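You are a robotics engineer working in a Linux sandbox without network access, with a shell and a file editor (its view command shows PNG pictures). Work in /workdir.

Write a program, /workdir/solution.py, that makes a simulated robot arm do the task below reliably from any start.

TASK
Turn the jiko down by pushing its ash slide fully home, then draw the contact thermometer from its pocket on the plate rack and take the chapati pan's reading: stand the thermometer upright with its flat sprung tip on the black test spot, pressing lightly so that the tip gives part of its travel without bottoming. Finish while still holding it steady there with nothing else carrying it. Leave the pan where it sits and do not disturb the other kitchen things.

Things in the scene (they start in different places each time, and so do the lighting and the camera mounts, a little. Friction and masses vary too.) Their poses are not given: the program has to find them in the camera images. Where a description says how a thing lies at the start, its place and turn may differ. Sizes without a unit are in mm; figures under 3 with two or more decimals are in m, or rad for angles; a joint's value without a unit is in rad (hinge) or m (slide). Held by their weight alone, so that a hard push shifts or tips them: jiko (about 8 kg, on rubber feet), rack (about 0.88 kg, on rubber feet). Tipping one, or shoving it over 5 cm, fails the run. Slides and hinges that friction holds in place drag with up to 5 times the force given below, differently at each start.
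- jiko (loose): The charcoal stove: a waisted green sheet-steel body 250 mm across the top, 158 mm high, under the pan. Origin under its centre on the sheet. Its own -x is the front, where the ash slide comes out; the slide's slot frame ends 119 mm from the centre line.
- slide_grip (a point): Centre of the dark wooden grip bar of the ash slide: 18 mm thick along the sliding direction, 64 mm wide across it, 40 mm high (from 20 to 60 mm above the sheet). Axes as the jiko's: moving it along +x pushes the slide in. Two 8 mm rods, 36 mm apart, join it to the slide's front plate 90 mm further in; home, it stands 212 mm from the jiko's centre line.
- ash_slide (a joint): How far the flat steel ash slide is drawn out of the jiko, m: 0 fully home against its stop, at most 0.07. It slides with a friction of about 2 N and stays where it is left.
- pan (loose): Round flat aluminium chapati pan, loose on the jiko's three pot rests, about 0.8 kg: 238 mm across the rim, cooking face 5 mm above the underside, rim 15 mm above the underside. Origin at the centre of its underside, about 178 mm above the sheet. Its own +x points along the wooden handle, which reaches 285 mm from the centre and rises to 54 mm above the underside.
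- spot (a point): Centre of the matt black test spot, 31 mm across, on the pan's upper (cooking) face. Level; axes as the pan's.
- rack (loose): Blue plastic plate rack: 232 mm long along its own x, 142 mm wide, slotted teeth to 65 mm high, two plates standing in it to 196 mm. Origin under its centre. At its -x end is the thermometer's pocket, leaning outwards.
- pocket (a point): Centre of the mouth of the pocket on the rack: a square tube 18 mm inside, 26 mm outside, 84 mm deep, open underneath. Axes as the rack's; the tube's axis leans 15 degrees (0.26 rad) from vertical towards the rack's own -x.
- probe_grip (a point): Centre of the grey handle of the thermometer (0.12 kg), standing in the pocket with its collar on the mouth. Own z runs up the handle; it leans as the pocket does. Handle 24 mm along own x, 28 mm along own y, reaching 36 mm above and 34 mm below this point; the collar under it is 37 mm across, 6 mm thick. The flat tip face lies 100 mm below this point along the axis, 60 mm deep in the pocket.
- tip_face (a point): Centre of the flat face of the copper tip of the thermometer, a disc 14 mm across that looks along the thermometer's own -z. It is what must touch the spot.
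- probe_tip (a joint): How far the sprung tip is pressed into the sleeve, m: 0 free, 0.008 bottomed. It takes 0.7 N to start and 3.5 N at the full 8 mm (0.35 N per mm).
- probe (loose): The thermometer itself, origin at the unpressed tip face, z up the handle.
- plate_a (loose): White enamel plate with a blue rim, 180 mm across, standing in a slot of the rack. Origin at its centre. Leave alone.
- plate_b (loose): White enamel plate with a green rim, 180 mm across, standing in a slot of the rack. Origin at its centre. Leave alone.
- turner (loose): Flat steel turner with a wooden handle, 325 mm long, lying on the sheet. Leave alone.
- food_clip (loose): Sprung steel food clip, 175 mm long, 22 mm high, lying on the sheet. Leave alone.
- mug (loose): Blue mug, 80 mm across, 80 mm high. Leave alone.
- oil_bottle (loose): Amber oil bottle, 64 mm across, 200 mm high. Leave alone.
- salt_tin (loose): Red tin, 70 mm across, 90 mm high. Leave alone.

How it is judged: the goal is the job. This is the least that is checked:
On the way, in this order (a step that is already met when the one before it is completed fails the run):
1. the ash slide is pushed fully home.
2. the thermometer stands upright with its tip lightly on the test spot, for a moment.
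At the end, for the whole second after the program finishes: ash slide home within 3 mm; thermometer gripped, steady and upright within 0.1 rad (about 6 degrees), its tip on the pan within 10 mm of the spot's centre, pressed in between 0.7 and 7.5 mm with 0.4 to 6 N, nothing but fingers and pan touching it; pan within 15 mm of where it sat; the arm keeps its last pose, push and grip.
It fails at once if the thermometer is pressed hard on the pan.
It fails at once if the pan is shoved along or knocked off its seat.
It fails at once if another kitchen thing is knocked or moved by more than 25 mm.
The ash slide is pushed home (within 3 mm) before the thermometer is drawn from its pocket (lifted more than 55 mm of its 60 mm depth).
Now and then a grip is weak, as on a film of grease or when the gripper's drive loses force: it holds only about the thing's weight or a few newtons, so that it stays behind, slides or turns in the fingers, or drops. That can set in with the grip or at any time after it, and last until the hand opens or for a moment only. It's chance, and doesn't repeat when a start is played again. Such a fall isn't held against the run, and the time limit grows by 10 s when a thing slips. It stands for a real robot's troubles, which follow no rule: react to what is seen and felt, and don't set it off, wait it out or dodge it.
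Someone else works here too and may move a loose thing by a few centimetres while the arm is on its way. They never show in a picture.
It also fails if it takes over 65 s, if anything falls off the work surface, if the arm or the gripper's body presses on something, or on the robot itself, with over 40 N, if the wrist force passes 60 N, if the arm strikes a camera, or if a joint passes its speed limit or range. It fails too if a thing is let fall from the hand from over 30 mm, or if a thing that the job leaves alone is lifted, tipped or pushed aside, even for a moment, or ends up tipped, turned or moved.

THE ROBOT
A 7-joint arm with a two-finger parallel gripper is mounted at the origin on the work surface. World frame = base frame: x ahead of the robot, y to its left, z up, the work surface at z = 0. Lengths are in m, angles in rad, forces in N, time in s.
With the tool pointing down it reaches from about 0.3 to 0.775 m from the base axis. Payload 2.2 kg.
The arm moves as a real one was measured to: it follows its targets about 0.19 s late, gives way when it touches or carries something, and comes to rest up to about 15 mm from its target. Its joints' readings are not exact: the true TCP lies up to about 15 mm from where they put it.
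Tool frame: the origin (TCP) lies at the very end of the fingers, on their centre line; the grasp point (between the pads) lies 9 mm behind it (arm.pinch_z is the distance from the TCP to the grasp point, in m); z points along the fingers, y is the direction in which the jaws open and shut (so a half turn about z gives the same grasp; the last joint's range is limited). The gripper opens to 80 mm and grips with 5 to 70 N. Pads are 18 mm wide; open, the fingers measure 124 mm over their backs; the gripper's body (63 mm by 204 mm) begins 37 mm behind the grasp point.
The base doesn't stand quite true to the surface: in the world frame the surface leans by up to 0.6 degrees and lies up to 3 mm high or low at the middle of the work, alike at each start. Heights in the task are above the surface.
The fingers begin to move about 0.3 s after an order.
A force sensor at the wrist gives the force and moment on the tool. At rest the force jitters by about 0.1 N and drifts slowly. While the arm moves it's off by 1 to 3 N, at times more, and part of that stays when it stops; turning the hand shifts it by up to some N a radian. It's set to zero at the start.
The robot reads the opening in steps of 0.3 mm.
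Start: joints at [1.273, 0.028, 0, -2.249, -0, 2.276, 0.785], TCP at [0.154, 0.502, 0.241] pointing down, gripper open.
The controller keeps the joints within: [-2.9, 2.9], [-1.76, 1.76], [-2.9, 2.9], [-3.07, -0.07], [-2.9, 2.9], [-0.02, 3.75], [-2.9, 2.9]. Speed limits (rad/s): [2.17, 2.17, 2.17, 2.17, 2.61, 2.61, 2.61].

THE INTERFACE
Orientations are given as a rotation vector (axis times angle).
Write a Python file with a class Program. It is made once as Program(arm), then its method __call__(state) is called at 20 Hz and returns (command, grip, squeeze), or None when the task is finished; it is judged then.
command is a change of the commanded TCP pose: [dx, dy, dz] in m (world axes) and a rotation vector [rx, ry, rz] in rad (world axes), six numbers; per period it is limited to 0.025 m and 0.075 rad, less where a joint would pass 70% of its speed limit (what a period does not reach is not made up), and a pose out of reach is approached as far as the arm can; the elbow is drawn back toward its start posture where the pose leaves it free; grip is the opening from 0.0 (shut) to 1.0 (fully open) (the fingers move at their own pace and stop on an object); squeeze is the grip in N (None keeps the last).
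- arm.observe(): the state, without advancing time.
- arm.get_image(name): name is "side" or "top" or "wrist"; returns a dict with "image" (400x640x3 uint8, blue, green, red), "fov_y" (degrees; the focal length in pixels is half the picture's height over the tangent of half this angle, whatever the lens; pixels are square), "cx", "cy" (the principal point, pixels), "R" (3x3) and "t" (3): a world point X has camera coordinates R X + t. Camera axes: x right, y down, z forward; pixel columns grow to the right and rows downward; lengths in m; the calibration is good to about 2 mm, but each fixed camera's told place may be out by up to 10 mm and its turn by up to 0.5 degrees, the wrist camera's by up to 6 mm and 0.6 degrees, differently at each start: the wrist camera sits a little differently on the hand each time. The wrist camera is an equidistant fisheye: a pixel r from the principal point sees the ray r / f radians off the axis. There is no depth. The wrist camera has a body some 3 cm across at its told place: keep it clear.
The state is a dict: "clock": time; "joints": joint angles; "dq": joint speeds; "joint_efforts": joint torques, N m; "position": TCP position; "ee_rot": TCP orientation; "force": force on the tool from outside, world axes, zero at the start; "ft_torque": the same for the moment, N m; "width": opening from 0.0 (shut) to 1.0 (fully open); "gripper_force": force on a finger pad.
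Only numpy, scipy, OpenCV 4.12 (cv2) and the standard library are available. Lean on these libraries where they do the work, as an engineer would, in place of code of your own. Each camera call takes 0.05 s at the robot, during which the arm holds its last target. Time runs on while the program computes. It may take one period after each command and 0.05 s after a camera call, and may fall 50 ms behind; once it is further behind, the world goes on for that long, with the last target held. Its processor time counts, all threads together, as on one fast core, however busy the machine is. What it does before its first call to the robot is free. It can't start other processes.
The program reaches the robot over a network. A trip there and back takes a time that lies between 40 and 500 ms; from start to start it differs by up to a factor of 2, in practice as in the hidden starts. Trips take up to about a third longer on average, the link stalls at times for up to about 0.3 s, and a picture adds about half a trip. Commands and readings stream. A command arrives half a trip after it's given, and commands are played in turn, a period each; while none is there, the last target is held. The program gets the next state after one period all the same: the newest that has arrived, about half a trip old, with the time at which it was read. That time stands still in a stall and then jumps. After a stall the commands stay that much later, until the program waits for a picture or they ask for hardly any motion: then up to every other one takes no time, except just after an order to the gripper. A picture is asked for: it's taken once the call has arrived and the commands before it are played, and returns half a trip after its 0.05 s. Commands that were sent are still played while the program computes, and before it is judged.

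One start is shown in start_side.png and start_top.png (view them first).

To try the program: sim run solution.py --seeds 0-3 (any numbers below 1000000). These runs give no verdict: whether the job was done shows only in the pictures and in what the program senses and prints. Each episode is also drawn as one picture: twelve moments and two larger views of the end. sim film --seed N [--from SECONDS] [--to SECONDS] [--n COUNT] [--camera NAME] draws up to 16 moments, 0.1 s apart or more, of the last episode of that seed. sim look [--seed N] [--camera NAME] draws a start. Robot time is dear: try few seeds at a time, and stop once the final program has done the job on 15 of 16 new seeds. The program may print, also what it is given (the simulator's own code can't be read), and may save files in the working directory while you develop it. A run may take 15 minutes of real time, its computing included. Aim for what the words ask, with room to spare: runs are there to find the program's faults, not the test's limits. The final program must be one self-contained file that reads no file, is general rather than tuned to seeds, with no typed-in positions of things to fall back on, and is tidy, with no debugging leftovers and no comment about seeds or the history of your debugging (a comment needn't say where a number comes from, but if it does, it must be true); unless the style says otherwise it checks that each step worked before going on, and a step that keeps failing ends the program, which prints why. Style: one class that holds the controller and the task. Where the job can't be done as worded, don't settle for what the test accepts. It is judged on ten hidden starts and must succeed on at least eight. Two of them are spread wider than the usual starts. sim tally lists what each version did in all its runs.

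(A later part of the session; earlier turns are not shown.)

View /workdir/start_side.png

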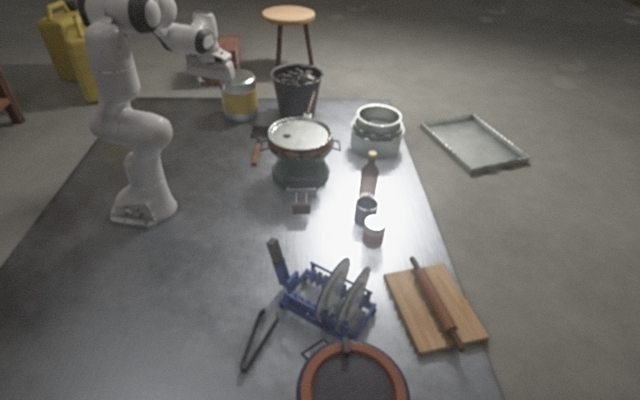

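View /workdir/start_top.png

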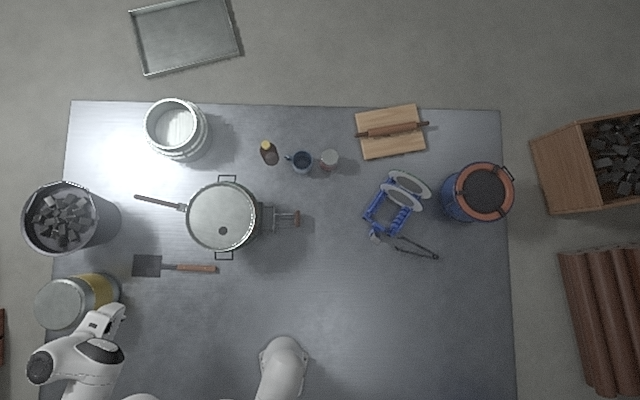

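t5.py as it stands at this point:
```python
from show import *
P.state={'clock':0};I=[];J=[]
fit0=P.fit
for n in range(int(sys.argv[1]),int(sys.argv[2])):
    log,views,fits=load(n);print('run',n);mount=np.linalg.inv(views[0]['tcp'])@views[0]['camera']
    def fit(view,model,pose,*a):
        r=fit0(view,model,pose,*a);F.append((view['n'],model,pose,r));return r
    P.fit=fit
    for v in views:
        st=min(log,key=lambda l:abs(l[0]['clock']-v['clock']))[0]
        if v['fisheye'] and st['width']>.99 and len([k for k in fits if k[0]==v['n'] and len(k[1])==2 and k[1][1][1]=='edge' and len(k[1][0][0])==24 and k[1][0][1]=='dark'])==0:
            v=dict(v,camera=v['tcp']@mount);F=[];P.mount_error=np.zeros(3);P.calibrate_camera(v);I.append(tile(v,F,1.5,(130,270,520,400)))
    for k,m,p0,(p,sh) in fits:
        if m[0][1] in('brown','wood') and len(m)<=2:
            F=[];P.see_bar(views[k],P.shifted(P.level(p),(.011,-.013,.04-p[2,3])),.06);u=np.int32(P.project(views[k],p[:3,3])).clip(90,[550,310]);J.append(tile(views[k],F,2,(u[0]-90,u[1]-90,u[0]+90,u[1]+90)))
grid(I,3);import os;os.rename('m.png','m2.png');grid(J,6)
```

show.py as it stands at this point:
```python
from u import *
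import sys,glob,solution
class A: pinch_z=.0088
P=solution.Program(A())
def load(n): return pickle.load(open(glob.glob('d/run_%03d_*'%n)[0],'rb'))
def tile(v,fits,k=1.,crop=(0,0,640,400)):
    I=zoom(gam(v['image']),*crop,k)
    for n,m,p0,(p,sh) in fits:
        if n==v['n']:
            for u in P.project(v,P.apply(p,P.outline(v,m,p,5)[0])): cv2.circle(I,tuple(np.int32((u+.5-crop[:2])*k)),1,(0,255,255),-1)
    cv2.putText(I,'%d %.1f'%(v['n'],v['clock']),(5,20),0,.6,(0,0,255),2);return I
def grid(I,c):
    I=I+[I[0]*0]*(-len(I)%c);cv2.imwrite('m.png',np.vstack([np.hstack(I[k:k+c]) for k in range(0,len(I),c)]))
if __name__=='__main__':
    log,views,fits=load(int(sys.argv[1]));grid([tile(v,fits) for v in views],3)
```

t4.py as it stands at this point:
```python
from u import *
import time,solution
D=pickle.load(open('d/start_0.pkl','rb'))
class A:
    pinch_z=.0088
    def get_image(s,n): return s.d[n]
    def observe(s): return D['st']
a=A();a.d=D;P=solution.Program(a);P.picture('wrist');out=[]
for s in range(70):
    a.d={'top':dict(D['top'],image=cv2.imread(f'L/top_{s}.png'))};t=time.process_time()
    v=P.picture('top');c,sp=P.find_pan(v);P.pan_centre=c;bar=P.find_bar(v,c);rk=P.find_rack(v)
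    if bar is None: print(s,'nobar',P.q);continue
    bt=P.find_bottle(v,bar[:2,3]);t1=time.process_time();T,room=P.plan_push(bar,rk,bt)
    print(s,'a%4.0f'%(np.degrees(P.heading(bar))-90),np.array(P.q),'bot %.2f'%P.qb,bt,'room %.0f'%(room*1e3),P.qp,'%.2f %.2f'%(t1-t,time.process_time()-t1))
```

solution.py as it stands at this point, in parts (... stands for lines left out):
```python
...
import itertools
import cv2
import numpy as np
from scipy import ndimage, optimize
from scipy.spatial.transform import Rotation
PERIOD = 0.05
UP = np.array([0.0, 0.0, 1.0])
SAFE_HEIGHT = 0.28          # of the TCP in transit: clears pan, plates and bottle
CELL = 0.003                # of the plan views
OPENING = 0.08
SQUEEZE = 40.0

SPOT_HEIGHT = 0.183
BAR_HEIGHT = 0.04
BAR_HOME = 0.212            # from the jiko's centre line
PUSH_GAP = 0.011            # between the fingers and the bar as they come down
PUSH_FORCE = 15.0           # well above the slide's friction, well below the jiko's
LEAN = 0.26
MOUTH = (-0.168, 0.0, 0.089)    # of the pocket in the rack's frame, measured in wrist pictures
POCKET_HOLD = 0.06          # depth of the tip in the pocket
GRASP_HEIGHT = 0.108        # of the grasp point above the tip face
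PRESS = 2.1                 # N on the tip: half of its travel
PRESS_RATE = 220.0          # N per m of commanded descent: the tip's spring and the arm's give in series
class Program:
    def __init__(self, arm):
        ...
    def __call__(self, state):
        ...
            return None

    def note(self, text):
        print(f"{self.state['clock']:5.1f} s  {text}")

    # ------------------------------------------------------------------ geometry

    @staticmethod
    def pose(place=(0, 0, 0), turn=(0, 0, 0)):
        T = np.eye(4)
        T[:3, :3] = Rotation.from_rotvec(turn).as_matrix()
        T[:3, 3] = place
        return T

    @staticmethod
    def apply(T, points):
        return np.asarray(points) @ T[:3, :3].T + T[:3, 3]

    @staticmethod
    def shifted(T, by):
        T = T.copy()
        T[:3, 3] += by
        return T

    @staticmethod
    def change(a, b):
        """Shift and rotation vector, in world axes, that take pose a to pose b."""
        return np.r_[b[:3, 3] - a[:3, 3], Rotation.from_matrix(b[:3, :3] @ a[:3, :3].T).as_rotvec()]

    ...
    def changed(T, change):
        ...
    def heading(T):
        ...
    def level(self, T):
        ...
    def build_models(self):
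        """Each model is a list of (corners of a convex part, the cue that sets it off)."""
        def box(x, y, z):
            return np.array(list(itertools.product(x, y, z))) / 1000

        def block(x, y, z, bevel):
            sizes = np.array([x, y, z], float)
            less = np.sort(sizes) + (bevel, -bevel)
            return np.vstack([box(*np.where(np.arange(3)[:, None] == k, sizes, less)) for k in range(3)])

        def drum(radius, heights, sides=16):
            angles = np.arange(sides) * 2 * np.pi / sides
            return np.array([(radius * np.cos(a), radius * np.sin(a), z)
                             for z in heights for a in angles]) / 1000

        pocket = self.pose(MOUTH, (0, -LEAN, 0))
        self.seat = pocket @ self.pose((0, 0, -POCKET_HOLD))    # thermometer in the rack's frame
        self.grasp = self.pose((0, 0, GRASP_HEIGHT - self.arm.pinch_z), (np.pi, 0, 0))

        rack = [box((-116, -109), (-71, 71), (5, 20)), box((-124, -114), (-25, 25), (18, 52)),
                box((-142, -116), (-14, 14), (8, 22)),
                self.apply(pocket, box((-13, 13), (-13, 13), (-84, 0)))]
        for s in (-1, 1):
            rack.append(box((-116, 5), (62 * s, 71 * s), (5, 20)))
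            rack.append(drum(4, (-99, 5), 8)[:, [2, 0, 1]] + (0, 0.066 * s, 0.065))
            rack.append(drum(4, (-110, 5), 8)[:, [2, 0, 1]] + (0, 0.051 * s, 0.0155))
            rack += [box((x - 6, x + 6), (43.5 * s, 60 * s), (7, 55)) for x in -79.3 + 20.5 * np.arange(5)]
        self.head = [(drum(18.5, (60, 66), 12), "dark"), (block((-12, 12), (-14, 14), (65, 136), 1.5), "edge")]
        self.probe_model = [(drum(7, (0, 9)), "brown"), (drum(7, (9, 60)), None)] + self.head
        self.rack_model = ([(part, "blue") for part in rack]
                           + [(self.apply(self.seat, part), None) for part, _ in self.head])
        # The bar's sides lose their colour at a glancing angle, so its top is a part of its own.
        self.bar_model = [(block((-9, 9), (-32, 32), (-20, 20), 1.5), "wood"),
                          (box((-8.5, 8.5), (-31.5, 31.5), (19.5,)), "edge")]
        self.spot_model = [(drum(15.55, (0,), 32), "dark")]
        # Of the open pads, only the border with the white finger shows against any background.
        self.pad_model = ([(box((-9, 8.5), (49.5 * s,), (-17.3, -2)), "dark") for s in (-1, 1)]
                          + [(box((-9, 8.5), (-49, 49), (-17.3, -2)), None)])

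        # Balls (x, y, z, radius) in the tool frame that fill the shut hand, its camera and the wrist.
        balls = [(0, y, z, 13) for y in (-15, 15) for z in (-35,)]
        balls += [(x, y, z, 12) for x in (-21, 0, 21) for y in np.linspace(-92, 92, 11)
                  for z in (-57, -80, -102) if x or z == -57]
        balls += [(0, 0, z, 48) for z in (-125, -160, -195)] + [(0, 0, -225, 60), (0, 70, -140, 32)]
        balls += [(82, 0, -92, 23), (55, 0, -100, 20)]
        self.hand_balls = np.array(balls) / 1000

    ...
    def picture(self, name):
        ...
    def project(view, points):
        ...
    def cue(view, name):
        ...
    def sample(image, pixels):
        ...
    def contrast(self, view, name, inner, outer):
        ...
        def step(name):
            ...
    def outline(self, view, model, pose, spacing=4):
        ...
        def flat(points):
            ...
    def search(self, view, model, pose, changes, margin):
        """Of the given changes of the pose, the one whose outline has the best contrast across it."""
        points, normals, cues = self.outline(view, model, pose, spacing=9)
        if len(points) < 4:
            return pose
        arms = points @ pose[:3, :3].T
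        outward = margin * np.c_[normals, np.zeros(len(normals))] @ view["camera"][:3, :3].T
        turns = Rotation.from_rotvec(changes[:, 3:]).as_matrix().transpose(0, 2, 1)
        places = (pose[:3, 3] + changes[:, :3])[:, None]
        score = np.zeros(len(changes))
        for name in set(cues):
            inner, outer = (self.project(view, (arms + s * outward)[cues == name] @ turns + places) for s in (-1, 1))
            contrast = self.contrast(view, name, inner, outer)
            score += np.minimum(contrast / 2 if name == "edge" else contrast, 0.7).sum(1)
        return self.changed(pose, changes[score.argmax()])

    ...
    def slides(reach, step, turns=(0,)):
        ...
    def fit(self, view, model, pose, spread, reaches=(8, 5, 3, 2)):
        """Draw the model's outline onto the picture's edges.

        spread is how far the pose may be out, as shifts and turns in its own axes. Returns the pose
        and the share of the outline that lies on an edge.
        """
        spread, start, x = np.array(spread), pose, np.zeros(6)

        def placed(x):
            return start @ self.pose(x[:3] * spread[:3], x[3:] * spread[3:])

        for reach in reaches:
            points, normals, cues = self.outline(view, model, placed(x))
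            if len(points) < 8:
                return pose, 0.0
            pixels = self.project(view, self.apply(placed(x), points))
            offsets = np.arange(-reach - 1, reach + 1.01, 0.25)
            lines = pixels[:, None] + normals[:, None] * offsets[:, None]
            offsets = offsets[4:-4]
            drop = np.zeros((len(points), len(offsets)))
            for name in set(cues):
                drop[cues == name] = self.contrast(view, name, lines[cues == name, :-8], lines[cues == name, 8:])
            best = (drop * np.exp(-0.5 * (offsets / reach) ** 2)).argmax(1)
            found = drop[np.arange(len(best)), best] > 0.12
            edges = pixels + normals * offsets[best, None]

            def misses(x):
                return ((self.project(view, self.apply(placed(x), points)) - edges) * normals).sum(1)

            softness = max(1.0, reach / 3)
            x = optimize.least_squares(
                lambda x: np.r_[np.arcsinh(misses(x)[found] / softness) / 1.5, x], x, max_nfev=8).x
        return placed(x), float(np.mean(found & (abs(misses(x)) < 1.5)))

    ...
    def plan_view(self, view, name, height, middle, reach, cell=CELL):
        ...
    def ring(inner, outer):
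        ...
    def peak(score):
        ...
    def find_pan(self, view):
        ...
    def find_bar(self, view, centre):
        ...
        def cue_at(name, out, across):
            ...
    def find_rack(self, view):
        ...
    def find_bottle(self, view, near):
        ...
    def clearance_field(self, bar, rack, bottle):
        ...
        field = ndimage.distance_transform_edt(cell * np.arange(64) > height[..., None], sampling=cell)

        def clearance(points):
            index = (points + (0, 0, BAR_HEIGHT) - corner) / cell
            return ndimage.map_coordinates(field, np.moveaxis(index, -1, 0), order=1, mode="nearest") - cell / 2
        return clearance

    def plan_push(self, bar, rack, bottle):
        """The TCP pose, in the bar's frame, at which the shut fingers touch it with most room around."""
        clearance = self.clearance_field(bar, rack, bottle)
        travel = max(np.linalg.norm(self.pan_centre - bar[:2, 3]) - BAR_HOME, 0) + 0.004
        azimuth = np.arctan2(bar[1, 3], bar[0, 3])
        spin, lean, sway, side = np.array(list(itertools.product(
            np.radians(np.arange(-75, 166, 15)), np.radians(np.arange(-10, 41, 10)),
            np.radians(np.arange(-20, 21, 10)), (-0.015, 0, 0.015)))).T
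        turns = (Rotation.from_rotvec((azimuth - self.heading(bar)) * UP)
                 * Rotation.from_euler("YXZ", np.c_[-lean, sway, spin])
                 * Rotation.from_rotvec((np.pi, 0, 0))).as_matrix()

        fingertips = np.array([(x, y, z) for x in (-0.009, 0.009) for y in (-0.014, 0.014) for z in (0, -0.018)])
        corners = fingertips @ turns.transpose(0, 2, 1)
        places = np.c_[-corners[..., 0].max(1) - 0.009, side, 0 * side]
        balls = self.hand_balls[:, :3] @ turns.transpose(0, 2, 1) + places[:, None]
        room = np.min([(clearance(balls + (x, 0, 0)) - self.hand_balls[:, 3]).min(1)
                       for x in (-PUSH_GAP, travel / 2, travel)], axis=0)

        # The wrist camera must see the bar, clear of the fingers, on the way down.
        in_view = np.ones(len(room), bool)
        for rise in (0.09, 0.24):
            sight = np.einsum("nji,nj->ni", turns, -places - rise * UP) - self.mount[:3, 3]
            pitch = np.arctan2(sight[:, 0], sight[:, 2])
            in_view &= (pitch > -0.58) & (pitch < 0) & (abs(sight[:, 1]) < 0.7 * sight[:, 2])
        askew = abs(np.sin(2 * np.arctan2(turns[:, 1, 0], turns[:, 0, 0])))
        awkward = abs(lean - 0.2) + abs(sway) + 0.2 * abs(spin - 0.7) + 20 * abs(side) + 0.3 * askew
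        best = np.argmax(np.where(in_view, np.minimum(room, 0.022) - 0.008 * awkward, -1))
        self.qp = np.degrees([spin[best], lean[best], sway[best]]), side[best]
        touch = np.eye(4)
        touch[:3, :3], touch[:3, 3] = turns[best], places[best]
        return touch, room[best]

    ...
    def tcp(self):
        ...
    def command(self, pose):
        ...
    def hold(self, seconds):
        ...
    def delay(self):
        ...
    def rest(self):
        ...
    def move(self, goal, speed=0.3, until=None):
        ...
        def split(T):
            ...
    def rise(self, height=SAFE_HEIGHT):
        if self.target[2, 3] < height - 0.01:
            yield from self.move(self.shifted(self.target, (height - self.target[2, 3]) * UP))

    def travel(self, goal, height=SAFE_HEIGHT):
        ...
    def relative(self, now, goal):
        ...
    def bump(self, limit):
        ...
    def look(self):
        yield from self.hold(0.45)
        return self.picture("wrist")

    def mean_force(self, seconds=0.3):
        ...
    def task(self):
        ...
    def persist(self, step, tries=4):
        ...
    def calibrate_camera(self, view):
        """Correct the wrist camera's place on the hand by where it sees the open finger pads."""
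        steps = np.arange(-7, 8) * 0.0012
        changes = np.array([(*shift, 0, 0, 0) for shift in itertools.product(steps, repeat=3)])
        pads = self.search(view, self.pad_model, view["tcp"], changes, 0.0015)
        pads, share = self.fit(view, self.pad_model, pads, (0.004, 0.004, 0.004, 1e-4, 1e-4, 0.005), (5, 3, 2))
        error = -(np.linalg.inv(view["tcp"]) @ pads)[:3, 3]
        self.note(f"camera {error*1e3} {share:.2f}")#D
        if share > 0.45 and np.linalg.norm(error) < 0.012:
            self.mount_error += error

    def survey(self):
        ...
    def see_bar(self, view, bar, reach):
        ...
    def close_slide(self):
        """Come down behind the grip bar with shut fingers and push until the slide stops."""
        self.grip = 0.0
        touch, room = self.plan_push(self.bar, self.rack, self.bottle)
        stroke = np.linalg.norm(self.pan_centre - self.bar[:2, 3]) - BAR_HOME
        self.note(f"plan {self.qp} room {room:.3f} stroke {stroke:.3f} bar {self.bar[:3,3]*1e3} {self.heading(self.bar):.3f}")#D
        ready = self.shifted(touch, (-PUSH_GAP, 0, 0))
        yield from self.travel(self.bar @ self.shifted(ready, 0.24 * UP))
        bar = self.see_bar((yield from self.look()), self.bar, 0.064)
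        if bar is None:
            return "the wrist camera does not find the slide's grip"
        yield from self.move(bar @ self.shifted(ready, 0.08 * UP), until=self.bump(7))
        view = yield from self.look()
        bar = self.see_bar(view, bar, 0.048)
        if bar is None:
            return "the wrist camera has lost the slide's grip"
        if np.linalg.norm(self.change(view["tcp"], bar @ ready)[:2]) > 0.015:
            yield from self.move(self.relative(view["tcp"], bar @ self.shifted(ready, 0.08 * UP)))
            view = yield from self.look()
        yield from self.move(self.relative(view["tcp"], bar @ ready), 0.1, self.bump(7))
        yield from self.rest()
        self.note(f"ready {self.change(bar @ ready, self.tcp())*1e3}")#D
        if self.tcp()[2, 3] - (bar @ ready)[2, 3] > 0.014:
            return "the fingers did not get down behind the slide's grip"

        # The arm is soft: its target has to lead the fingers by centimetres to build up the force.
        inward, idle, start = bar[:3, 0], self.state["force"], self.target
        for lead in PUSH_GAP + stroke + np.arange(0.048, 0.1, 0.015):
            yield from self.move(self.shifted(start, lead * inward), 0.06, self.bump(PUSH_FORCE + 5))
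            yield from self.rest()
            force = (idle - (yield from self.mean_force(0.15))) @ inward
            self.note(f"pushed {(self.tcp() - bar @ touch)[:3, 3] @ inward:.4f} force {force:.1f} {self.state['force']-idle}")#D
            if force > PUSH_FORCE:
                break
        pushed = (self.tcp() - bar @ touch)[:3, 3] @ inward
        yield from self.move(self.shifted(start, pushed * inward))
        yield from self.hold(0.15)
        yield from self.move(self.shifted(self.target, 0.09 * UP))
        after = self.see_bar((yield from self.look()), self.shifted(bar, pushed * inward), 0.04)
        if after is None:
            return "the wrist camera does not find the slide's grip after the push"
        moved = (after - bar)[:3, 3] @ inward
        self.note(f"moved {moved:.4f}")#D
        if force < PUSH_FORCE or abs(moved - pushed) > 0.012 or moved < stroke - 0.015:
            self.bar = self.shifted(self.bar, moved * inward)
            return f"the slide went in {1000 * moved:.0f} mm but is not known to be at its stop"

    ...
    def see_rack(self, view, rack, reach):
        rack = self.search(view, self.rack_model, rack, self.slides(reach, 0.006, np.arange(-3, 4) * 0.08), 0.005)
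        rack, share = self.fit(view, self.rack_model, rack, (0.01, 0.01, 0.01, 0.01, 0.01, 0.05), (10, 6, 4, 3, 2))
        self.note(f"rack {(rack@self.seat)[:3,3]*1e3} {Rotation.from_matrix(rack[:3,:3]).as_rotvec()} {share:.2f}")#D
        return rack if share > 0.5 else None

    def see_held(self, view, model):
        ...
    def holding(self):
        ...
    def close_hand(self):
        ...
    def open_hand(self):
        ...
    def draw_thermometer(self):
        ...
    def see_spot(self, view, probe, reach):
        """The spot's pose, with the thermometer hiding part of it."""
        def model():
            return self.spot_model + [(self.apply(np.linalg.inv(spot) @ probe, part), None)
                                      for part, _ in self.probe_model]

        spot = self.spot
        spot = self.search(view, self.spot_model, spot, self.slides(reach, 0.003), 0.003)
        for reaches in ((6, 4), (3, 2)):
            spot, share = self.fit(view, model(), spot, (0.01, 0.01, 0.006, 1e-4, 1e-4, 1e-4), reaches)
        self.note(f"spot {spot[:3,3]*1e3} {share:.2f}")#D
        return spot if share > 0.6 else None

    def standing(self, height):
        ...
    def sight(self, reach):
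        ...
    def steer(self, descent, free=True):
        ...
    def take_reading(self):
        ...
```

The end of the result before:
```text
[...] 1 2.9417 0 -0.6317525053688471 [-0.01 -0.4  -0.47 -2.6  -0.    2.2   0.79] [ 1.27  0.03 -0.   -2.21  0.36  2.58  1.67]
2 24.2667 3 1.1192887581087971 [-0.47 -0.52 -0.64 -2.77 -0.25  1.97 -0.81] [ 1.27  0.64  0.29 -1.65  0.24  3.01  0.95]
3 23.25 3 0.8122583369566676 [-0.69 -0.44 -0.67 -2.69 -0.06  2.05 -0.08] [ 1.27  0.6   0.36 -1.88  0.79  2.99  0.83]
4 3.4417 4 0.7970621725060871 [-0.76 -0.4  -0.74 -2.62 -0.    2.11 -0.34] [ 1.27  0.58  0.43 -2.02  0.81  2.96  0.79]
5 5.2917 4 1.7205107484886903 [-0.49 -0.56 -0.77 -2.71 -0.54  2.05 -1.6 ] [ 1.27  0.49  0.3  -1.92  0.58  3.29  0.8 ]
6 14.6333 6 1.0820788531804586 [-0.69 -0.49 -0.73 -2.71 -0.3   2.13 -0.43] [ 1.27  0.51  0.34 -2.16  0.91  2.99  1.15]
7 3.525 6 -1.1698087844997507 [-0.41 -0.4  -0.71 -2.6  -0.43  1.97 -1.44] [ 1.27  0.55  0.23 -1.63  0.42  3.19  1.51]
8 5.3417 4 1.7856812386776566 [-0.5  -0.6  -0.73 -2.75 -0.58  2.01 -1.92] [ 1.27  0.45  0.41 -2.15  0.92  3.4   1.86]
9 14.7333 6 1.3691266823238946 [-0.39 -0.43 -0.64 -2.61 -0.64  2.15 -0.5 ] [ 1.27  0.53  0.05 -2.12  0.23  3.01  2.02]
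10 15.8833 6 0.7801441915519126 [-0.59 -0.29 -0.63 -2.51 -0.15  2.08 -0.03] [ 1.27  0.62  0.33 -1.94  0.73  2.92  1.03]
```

```bash
cd /workdir; python3 - <<'E'
s=open('solution.py').read()
def rep(a,b,n=1):
    global s
    assert s.count(a)>=1,a
    s=s.replace(a,b)
rep('''        # Of the open pads, only the border with the white finger shows against any background.
        self.pad_model = ([(box((-9, 8.5), (49.5 * s,), (-17.3, -2)), "dark") for s in (-1, 1)]
                          + [(box((-9, 8.5), (-49, 49), (-17.3, -2)), None)])''','''        # The open pads: their border with the white finger shows against any background.
        self.pad_model = ([(box((-9, 8.5), (49.5 * s,), (-17.3, -2)), "dark") for s in (-1, 1)]
                          + [(box((-9, 8.5), (41 * s, 49.4 * s), (-17.3, -2)), "edge") for s in (-1, 1)])''')
rep('''        changes = np.array([(*shift, 0, 0, 0) for shift in itertools.product(steps, repeat=3)])
''','''        changes = np.array([(*shift, 0, 0, 0) for shift in itertools.product(steps, repeat=3)])
        changes = changes[np.linalg.norm(changes, axis=1) < 0.009]
''')
rep("share > 0.45 and np.linalg.norm(error) < 0.012:\n            self.mount_error += error","share > 0.5 and np.linalg.norm(error) < 0.01:\n            self.mount_error = error")
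# spot: mask the probe
a=s.index('        def model():');b=s.index('        self.note(f"spot')
s=s[:a]+'''        hidden = np.zeros(view["image"].shape[:2], np.uint8)
        for corners, _ in self.probe_model:
            cv2.fillConvexPoly(hidden, cv2.convexHull(np.int32(self.project(view, self.apply(probe, corners)))), 1)
        self.cue(view, "dark")[cv2.dilate(hidden, np.ones((5, 5))) > 0] = np.nan
        spot = self.search(view, self.spot_model, self.spot, self.slides(reach, 0.003), 0.003)
        spot, share = self.fit(view, self.spot_model, spot, (0.01, 0.01, 0.006, 1e-4, 1e-4, 1e-4), (6, 4, 3, 2))
'''+s[b:]
rep('"""The spot\'s pose, with the thermometer hiding part of it."""','"""The spot\'s pose. What the thermometer hides is blanked out of the picture\'s cue."""')
rep("score += np.minimum(contrast / 2 if name == \"edge\" else contrast, 0.7).sum(1)","score += np.nansum(np.minimum(contrast / 2 if name == \"edge\" else contrast, 0.7), axis=1)")
rep('''            best = (drop * np.exp(-0.5 * (offsets / reach) ** 2)).argmax(1)
''','''            visible = ~np.isnan(drop[:, len(offsets) // 2])
            best = np.nan_to_num(drop * np.exp(-0.5 * (offsets / reach) ** 2)).argmax(1)
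''')
rep("return placed(x), float(np.mean(found & (abs(misses(x)) < 1.5)))","return placed(x), np.sum(visible & found & (abs(misses(x)) < 1.5)) / max(visible.sum(), 12)")
rep("return rack if share > 0.5 else None","return rack if share > 0.4 else None")
# wrist bend
rep('''    def plan_push(self''','''    @staticmethod
    def wrist_bend(reach, height, lean):
        """Joint 6 with the arm in its own plane and the tool leaning outwards. Past pi the wrist flips."""
        out = reach - 0.219 * np.sin(lean) - 0.088 * np.cos(lean)
        up = height + 0.219 * np.cos(lean) - 0.088 * np.sin(lean) - 0.333
        span, upper, fore = np.hypot(out, up), 0.327, 0.393
        elbow = np.arccos(np.clip((span ** 2 + fore ** 2 - upper ** 2) / (2 * span * fore), -1, 1))
        return np.arctan2(out, up) + elbow + 0.212 + lean

    def plan_push(self''')
rep('''        awkward = abs(lean - 0.2) + abs(sway) + 0.2 * abs(spin - 0.7) + 20 * abs(side) + 0.3 * askew
        best = np.argmax(np.where(in_view, np.minimum(room, 0.022) - 0.008 * awkward, -1))''','''        bend = self.wrist_bend(np.linalg.norm(bar[:2, 3]), BAR_HEIGHT, lean)
        awkward = (abs(lean) + abs(sway) + 0.2 * abs(spin - 0.7) + 20 * abs(side) + 0.3 * askew
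                   + 2 * np.maximum(bend - 3.05, 0))
        best = np.argmax(np.where(in_view & (bend < 3.55), np.minimum(room, 0.022) - 0.008 * awkward, -1))''')
rep('''np.radians(np.arange(-75, 166, 15)), np.radians(np.arange(-10, 41, 10)),
            np.radians(np.arange(-20, 21, 10)), (-0.015, 0, 0.015))''','''np.radians(np.arange(-70, 171, 10)), np.radians(np.arange(-15, 38, 7.5)),
            np.radians(np.arange(-22.5, 23, 7.5)), (-0.017, 0, 0.017))''')
rep('''        yield from self.hold(0.45)
        return self.picture("wrist")''','''        """A wrist picture of the resting, unloaded arm."""
        yield from self.hold(0.45)
        view = self.picture("wrist")
        # The controller drops what it cannot follow, which leaves its target away from the one kept here.
        error = self.change(self.target, view["tcp"])
        if np.linalg.norm(error[:3]) > 0.016 or np.linalg.norm(error[3:]) > 0.08:
            self.note(f"resync {error*1e3}")#D
            self.target = view["tcp"]
        return view''')
rep("yield from self.move(self.shifted(self.target, (height - self.target[2, 3]) * UP))","yield from self.move(self.shifted(self.target, (height - self.target[2, 3]) * UP), 0.16)")
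rep("yield from self.move(bar @ self.shifted(ready, 0.08 * UP), until=self.bump(7))","yield from self.move(bar @ self.shifted(ready, 0.08 * UP), 0.12, self.bump(7))")
a=s.index('        if np.linalg.norm(self.change(view["tcp"], bar @ ready)[:2]) > 0.015');b=s.index('        pushed = (self.tcp()')
s=s[:a]+'''        if np.linalg.norm(self.change(view["tcp"], bar @ ready)[:2]) > 0.015:
            yield from self.move(self.relative(view["tcp"], bar @ self.shifted(ready, 0.08 * UP)))
            view = yield from self.look()
        tcp, bumped = view["tcp"], self.bump(6)
        for _ in range(2):
            yield from self.move(self.relative(tcp, bar @ ready), 0.08, bumped)
            yield from self.rest()
            tcp = self.tcp()
            self.note(f"ready {self.change(bar @ ready, self.tcp())*1e3}")#D
            down = (tcp - bar @ ready)[2, 3] < 0.01
            if down or bumped():
                break
        if bumped() or not down:
            return "the fingers did not get down behind the slide's grip"

        # The arm is soft: its target has to lead the fingers by centimetres to build up the force.
        inward, idle, start = bar[:3, 0], self.state["force"], self.target
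        strained = self.bump(PUSH_FORCE + 10)
        for lead in (PUSH_GAP + stroke + 0.048, 0.015, 0.015, 0.015):
            yield from self.move(self.shifted(self.target, lead * inward), 0.055, strained)
            yield from self.rest()
            force = (idle - (yield from self.mean_force(0.15))) @ inward
            self.note(f"pushed {(self.tcp() - bar @ touch)[:3, 3] @ inward:.4f} force {force:.1f} {self.state['force']-idle}")#D
            if force > PUSH_FORCE or strained():
                break
'''+s[b:]
rep("yield from self.move(self.shifted(self.target, 0.09 * UP))","yield from self.move(self.shifted(self.target, 0.09 * UP), 0.11)")
rep("PUSH_FORCE = 15.0 ","PUSH_FORCE = 14.0 ")
open('solution.py','w').write(s)
E
sed -i "s/P.picture('wrist');/P.state=D['st'];P.picture('wrist');/" t4.py
python3 t5.py 0 11 | grep -v bar; python3 t4.py | cut -c1-8,22- | sed 's/bot.*room/room/'; python3 - <<'E'
from show import *
P.state={'clock':0,'width':.35}
for n in range(2,11):
    log,views,fits=load(n)
    for v in views:
        f=[k for k in fits if k[0]==v['n']]
        pr=[k for k in f if len(k[1])==4];sp=[k for k in f if len(k[1])==5]
        if pr and sp:
            P.spot=P.shifted(sp[0][2],(.02,-.02,0));P.see_spot(v,pr[-1][3][0],.066);print('      was',sp[-1][3][0][:3,3]*1e3)
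E
```

```text
run 0
  0.0 s  camera [ 3.865 -1.284  1.17 ] 0.85
  0.0 s  camera [ 4.163 -1.515  0.769] 0.83
  0.0 s  camera [ 4.248 -1.501  0.751] 0.85
  0.0 s  camera [ 4.306 -1.48   0.68 ] 0.83
run 1
  0.0 s  camera [ 3.965  4.745 -0.323] 0.91
run 2
  0.0 s  camera [ 0.177  0.451 -6.041] 0.79
  0.0 s  camera [ 0.604  0.597 -6.203] 0.87
run 3
  0.0 s  camera [0.253 0.278 1.303] 0.84
  0.0 s  camera [0.563 0.412 1.13 ] 0.85
run 4
  0.0 s  camera [ 5.524 -0.312 -1.13 ] 0.83
  0.0 s  camera [ 6.011 -0.05  -1.789] 0.87
run 5
  0.0 s  camera [0.899 2.561 0.38 ] 0.86
  0.0 s  camera [ 1.229  2.389 -0.022] 0.85
run 6
  0.0 s  camera [2.125 3.252 0.708] 0.91
  0.0 s  camera [2.478 3.021 0.128] 0.83
run 7
  0.0 s  camera [-2.429 -0.784 -4.492] 0.89
  0.0 s  camera [-2.372 -0.769 -4.518] 0.90
run 8
  0.0 s  camera [ 0.914 -1.234  3.138] 0.79
  0.0 s  camera [ 0.591 -1.126  3.432] 0.80
run 9
  0.0 s  camera [ 1.139 -1.977  0.801] 0.78
  0.0 s  camera [ 1.186 -1.665  0.225] 0.81
run 10
  0.0 s  camera [ 4.996  4.467 -3.793] 0.85
  0.0 s  camera [ 5.151  4.483 -4.017] 0.86
0 a   7  room 24 (array([20. , 15. , 22.5]), np.float64(0.0)) 0.31 0.18
1 a  19  room 11 (array([30. , -7.5,  7.5]), np.float64(0.0)) 0.28 0.15
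2 a  -0  room 21 (array([10. ,  7.5, 22.5]), np.float64(0.0)) 0.28 0.16
3 a  -8  room 20 (array([ 0. ,  7.5, 15. ]), np.float64(0.0)) 0.28 0.16
4 a -15  room 8 (array([150. ,   7.5,   0. ]), np.float64(0.017)) 0.29 0.16
5 a -18  room 22 (array([120. ,  22.5,   0. ]), np.float64(0.0)) 0.29 0.16
6 a  -8  room 8 (array([50. ,  7.5, -7.5]), np.float64(0.017)) 0.30 0.17
7 a -26  room 21 (array([50. , 22.5,  0. ]), np.float64(0.017)) 0.29 0.15
8 a   3  room 21 (array([10. ,  7.5, 22.5]), np.float64(0.0)) 0.29 0.18
9 a  17  room 5 (array([30. ,  0. ,  7.5]), np.float64(-0.017)) 0.29 0.16
10 a   2] room 22 (array([20. ,  7.5, 15. ]), np.float64(0.017)) 0.27 0.16
11 a   3] room 21 (array([ 0. ,  7.5, 15. ]), np.float64(0.0)) 0.27 0.14
12 a  24] room 21 (array([10. ,  7.5, 22.5]), np.float64(0.0)) 0.26 0.14
13 a  14] room 24 (array([20. ,  7.5, 22.5]), np.float64(0.0)) 0.26 0.16
14 a -14] room 22 (array([170. ,   0. ,  22.5]), np.float64(0.0)) 0.28 0.15
15 a -14] room 23 (array([-10.,  15.,  15.]), np.float64(0.0)) 0.27 0.15
16 a   2] room 18 (array([20.,  0., 15.]), np.float64(0.0)) 0.28 0.16
17 a  15] room 21 (array([10. ,  7.5, 22.5]), np.float64(0.0)) 0.28 0.16
18 a  -6] room 24 (array([120. ,  22.5,   0. ]), np.float64(0.017)) 0.28 0.16
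19 a  -2] room 23 (array([-10.,  15.,  15.]), np.float64(0.0)) 0.29 0.16
20 a  -0] room 22 (array([170. ,   7.5,  15. ]), np.float64(0.0)) 0.27 0.15
21 a  -4] room 21 (array([ 0., 15., 15.]), np.float64(0.0)) 0.29 0.17
22 a  15] room 24 (array([30. ,  0. , 22.5]), np.float64(0.0)) 0.30 0.18
23 a -28] room 20 (array([160. ,   7.5,  15. ]), np.float64(0.0)) 0.31 0.15
24 a -19] room 23 (array([-10.,  15.,  15.]), np.float64(0.0)) 0.29 0.16
25 a   4] room 19 (array([ 0. ,  7.5, 15. ]), np.float64(0.0)) 0.30 0.18
26 a  23] room 24 (array([-30.,  15.,  15.]), np.float64(0.017)) 0.30 0.17
27 a -13] room 22 (array([-10.,  15.,  15.]), np.float64(0.0)) 0.30 0.17
28 a  -4] room 21 (array([120. ,  22.5,   0. ]), np.float64(0.017)) 0.29 0.16
29 a -19] room 23 (array([160. ,   7.5,  15. ]), np.float64(0.0)) 0.28 0.16
30 a  -3] room 20 (array([ 0. ,  7.5, 15. ]), np.float64(0.0)) 0.30 0.17
31 a  -0] room 17 (array([110. ,  22.5,   7.5]), np.float64(0.0)) 0.29 0.16
32 a -16] room 22 (array([100. ,  22.5,   0. ]), np.float64(0.017)) 0.29 0.16
33 a  17] room 24 (array([20. ,  7.5, 22.5]), np.float64(0.0)) 0.28 0.15
34 a  -9] room 18 (array([170.,   0.,  15.]), np.float64(0.0)) 0.28 0.15
35 a  -3] room 21 (array([10. ,  7.5, 22.5]), np.float64(0.0)) 0.29 0.15
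36 a  -9] room 23 (array([-20.,  15.,  15.]), np.float64(0.0)) 0.29 0.15
37 a -21] room 22 (array([170. ,   7.5,  15. ]), np.float64(0.0)) 0.27 0.15
38 a  -8] room 13 (array([110. ,  15. ,   7.5]), np.float64(0.017)) 0.28 0.16
39 a   1] room 22 (array([170. ,   0. ,  22.5]), np.float64(0.0)) 0.30 0.17
40 a -16] room 21 (array([170.,   0.,  15.]), np.float64(0.0)) 0.28 0.16
41 a -15] room 20 (array([110. ,  22.5,   0. ]), np.float64(0.0)) 0.29 0.16
42 a  16] room 25 (array([160. ,   7.5,  15. ]), np.float64(0.017)) 0.29 0.16
43 a  25] room 24 (array([30. ,  0. , 22.5]), np.float64(0.0)) 0.28 0.15
44 a  18] room 21 (array([10. ,  7.5, 22.5]), np.float64(0.0)) 0.28 0.15
45 a -14] room -7 (array([ 50.,   0., -15.]), np.float64(-0.017)) 0.27 0.17
46 a  -2] room -9 (array([70. ,  0. , -7.5]), np.float64(-0.017)) 0.27 0.16
47 a -23] room 14 (array([90., 15.,  0.]), np.float64(0.017)) 0.27 0.17
48 a   4] room 23 (array([30. ,  7.5, 22.5]), np.float64(0.017)) 0.27 0.15
49 a -19] room 20 (array([110. ,  22.5,   0. ]), np.float64(0.0)) 0.28 0.16
50 a  20] room 22 (array([30. ,  7.5, 22.5]), np.float64(0.0)) 0.29 0.16
51 a -15] room 23 (array([-10.,  15.,  15.]), np.float64(0.0)) 0.29 0.16
52 a  -0] room 21 (array([ 0. ,  7.5, 15. ]), np.float64(0.0)) 0.28 0.15
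53 a -17] room 15 (array([-20. ,   7.5,   7.5]), np.float64(0.0)) 0.27 0.16
54 a  21] room 20 (array([ 0. ,  7.5, 22.5]), np.float64(0.0)) 0.27 0.16
55 a  18] room 24 (array([20. ,  7.5, 22.5]), np.float64(0.0)) 0.31 0.17
56 a -10] room 22 (array([110. ,  22.5,   0. ]), np.float64(0.017)) 0.29 0.16
57 a  17] room 23 (array([30. ,  7.5, 22.5]), np.float64(0.0)) 0.28 0.17
58 a  16] room 21 (array([10. ,  7.5, 22.5]), np.float64(0.0)) 0.29 0.16
59 a -12] room 22 (array([170. ,   0. ,  22.5]), np.float64(0.0)) 0.28 0.16
60 a  -0] room 14 (array([40. ,  7.5,  7.5]), np.float64(0.017)) 0.30 0.16
61 a  15] room 23 (array([30. ,  7.5, 22.5]), np.float64(0.0)) 0.29 0.16
62 a  10] room 21 (array([10. ,  7.5, 22.5]), np.float64(0.0)) 0.29 0.18
63 a  -9] room 22 (array([170.,   0.,  15.]), np.float64(0.0)) 0.28 0.16
64 a   7] room 21 (array([10. ,  7.5, 22.5]), np.float64(0.0)) 0.28 0.14
65 a  -3] room 17 (array([10.,  0., 15.]), np.float64(0.0)) 0.27 0.15
66 a -16] room 21 (array([10. ,  7.5, 22.5]), np.float64(0.0)) 0.28 0.15
67 a  -1] room 20 (array([10. ,  7.5, 15. ]), np.float64(0.0)) 0.27 0.15
68 a   5] room 22 (array([170. ,   0. ,  22.5]), np.float64(0.0)) 0.28 0.15
69 a -12] room 15 (array([60., 15.,  0.]), np.float64(0.017)) 0.28 0.15
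  0.0 s  spot [635.578 150.115 182.149] 1.00
      was [635.56  150.091 182.056]
  0.0 s  spot [634.364 150.959 182.312] 1.00
      was [634.489 150.966 182.674]
  0.0 s  spot [634.525 150.904 182.942] 1.00
      was [634.45  150.915 182.56 ]
  0.0 s  spot [634.849 151.379 184.869] 1.00
      was [633.865 151.442 182.344]
  0.0 s  spot [578.473 176.181 183.972] 1.00
      was [578.508 176.19  184.043]
  0.0 s  spot [578.285 177.121 185.344] 1.00
      was [578.52  177.18  186.188]
  0.0 s  spot [578.262 177.027 185.648] 1.00
      was [578.464 177.063 186.345]
  0.0 s  spot [579.251 177.587 189.12 ] 1.00
      was [578.425 177.606 187.368]
  0.0 s  spot [536.694 117.756 184.557] 1.00
      was [537.114 118.027 185.889]
  0.0 s  spot [536.671 119.048 185.808] 1.00
      was [536.541 119.05  185.416]
  0.0 s  spot [536.325 119.614 185.477] 1.00
      was [536.366 119.609 185.619]
  0.0 s  spot [587.44   85.074 184.88 ] 1.00
      was [587.524  85.094 185.348]
  0.0 s  spot [587.048  86.166 185.881] 1.00
      was [587.001  86.161 185.754]
  0.0 s  spot [586.68   86.921 185.569] 1.00
      was [586.852  86.912 186.288]
  0.0 s  spot [484.977 221.66  184.305] 1.00
      was [485.133 221.762 184.898]
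  0.0 s  spot [484.61  222.609 184.752] 1.00
      was [484.779 222.657 185.418]
  0.0 s  spot [484.186 223.271 184.984] 1.00
      was [484.088 223.224 184.622]
  0.0 s  spot [631.215 180.773 185.069] 1.00
      was [631.255 180.791 185.098]
  0.0 s  spot [630.434 181.889 185.804] 1.00
      was [630.577 181.867 186.32 ]
  0.0 s  spot [630.391 182.555 186.997] 1.00
      was [630.384 182.582 186.974]
  0.0 s  spot [479.037 163.041 183.329] 1.00
      was [479.066 163.045 183.48 ]
  0.0 s  spot [478.002 165.216 184.647] 1.00
      was [452.066 151.045 183.48 ]
  0.0 s  spot [478.709 162.755 183.413] 1.00
      was [478.652 162.744 183.415]
  0.0 s  spot [478.297 165.351 185.181] 1.00
      was [478.558 165.452 186.116]
  0.0 s  spot [478.373 165.98  186.172] 1.00
      was [478.253 165.921 185.852]
  0.0 s  spot [429.5   134.05  184.122] 1.00
      was [429.71  133.959 184.801]
  0.0 s  spot [429.437 134.927 185.46 ] 1.00
      was [429.49  134.982 185.786]
  0.0 s  spot [429.217 135.749 186.048] 1.00
      was [429.28  135.758 186.163]
  0.0 s  spot [554.821 204.217 183.783] 1.00
      was [554.837 204.184 183.846]
  0.0 s  spot [554.267 205.141 185.362] 1.00
      was [554.457 205.183 186.061]
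  0.0 s  spot [554.148 205.683 186.193] 1.00
      was [554.108 205.63  186.063]
```

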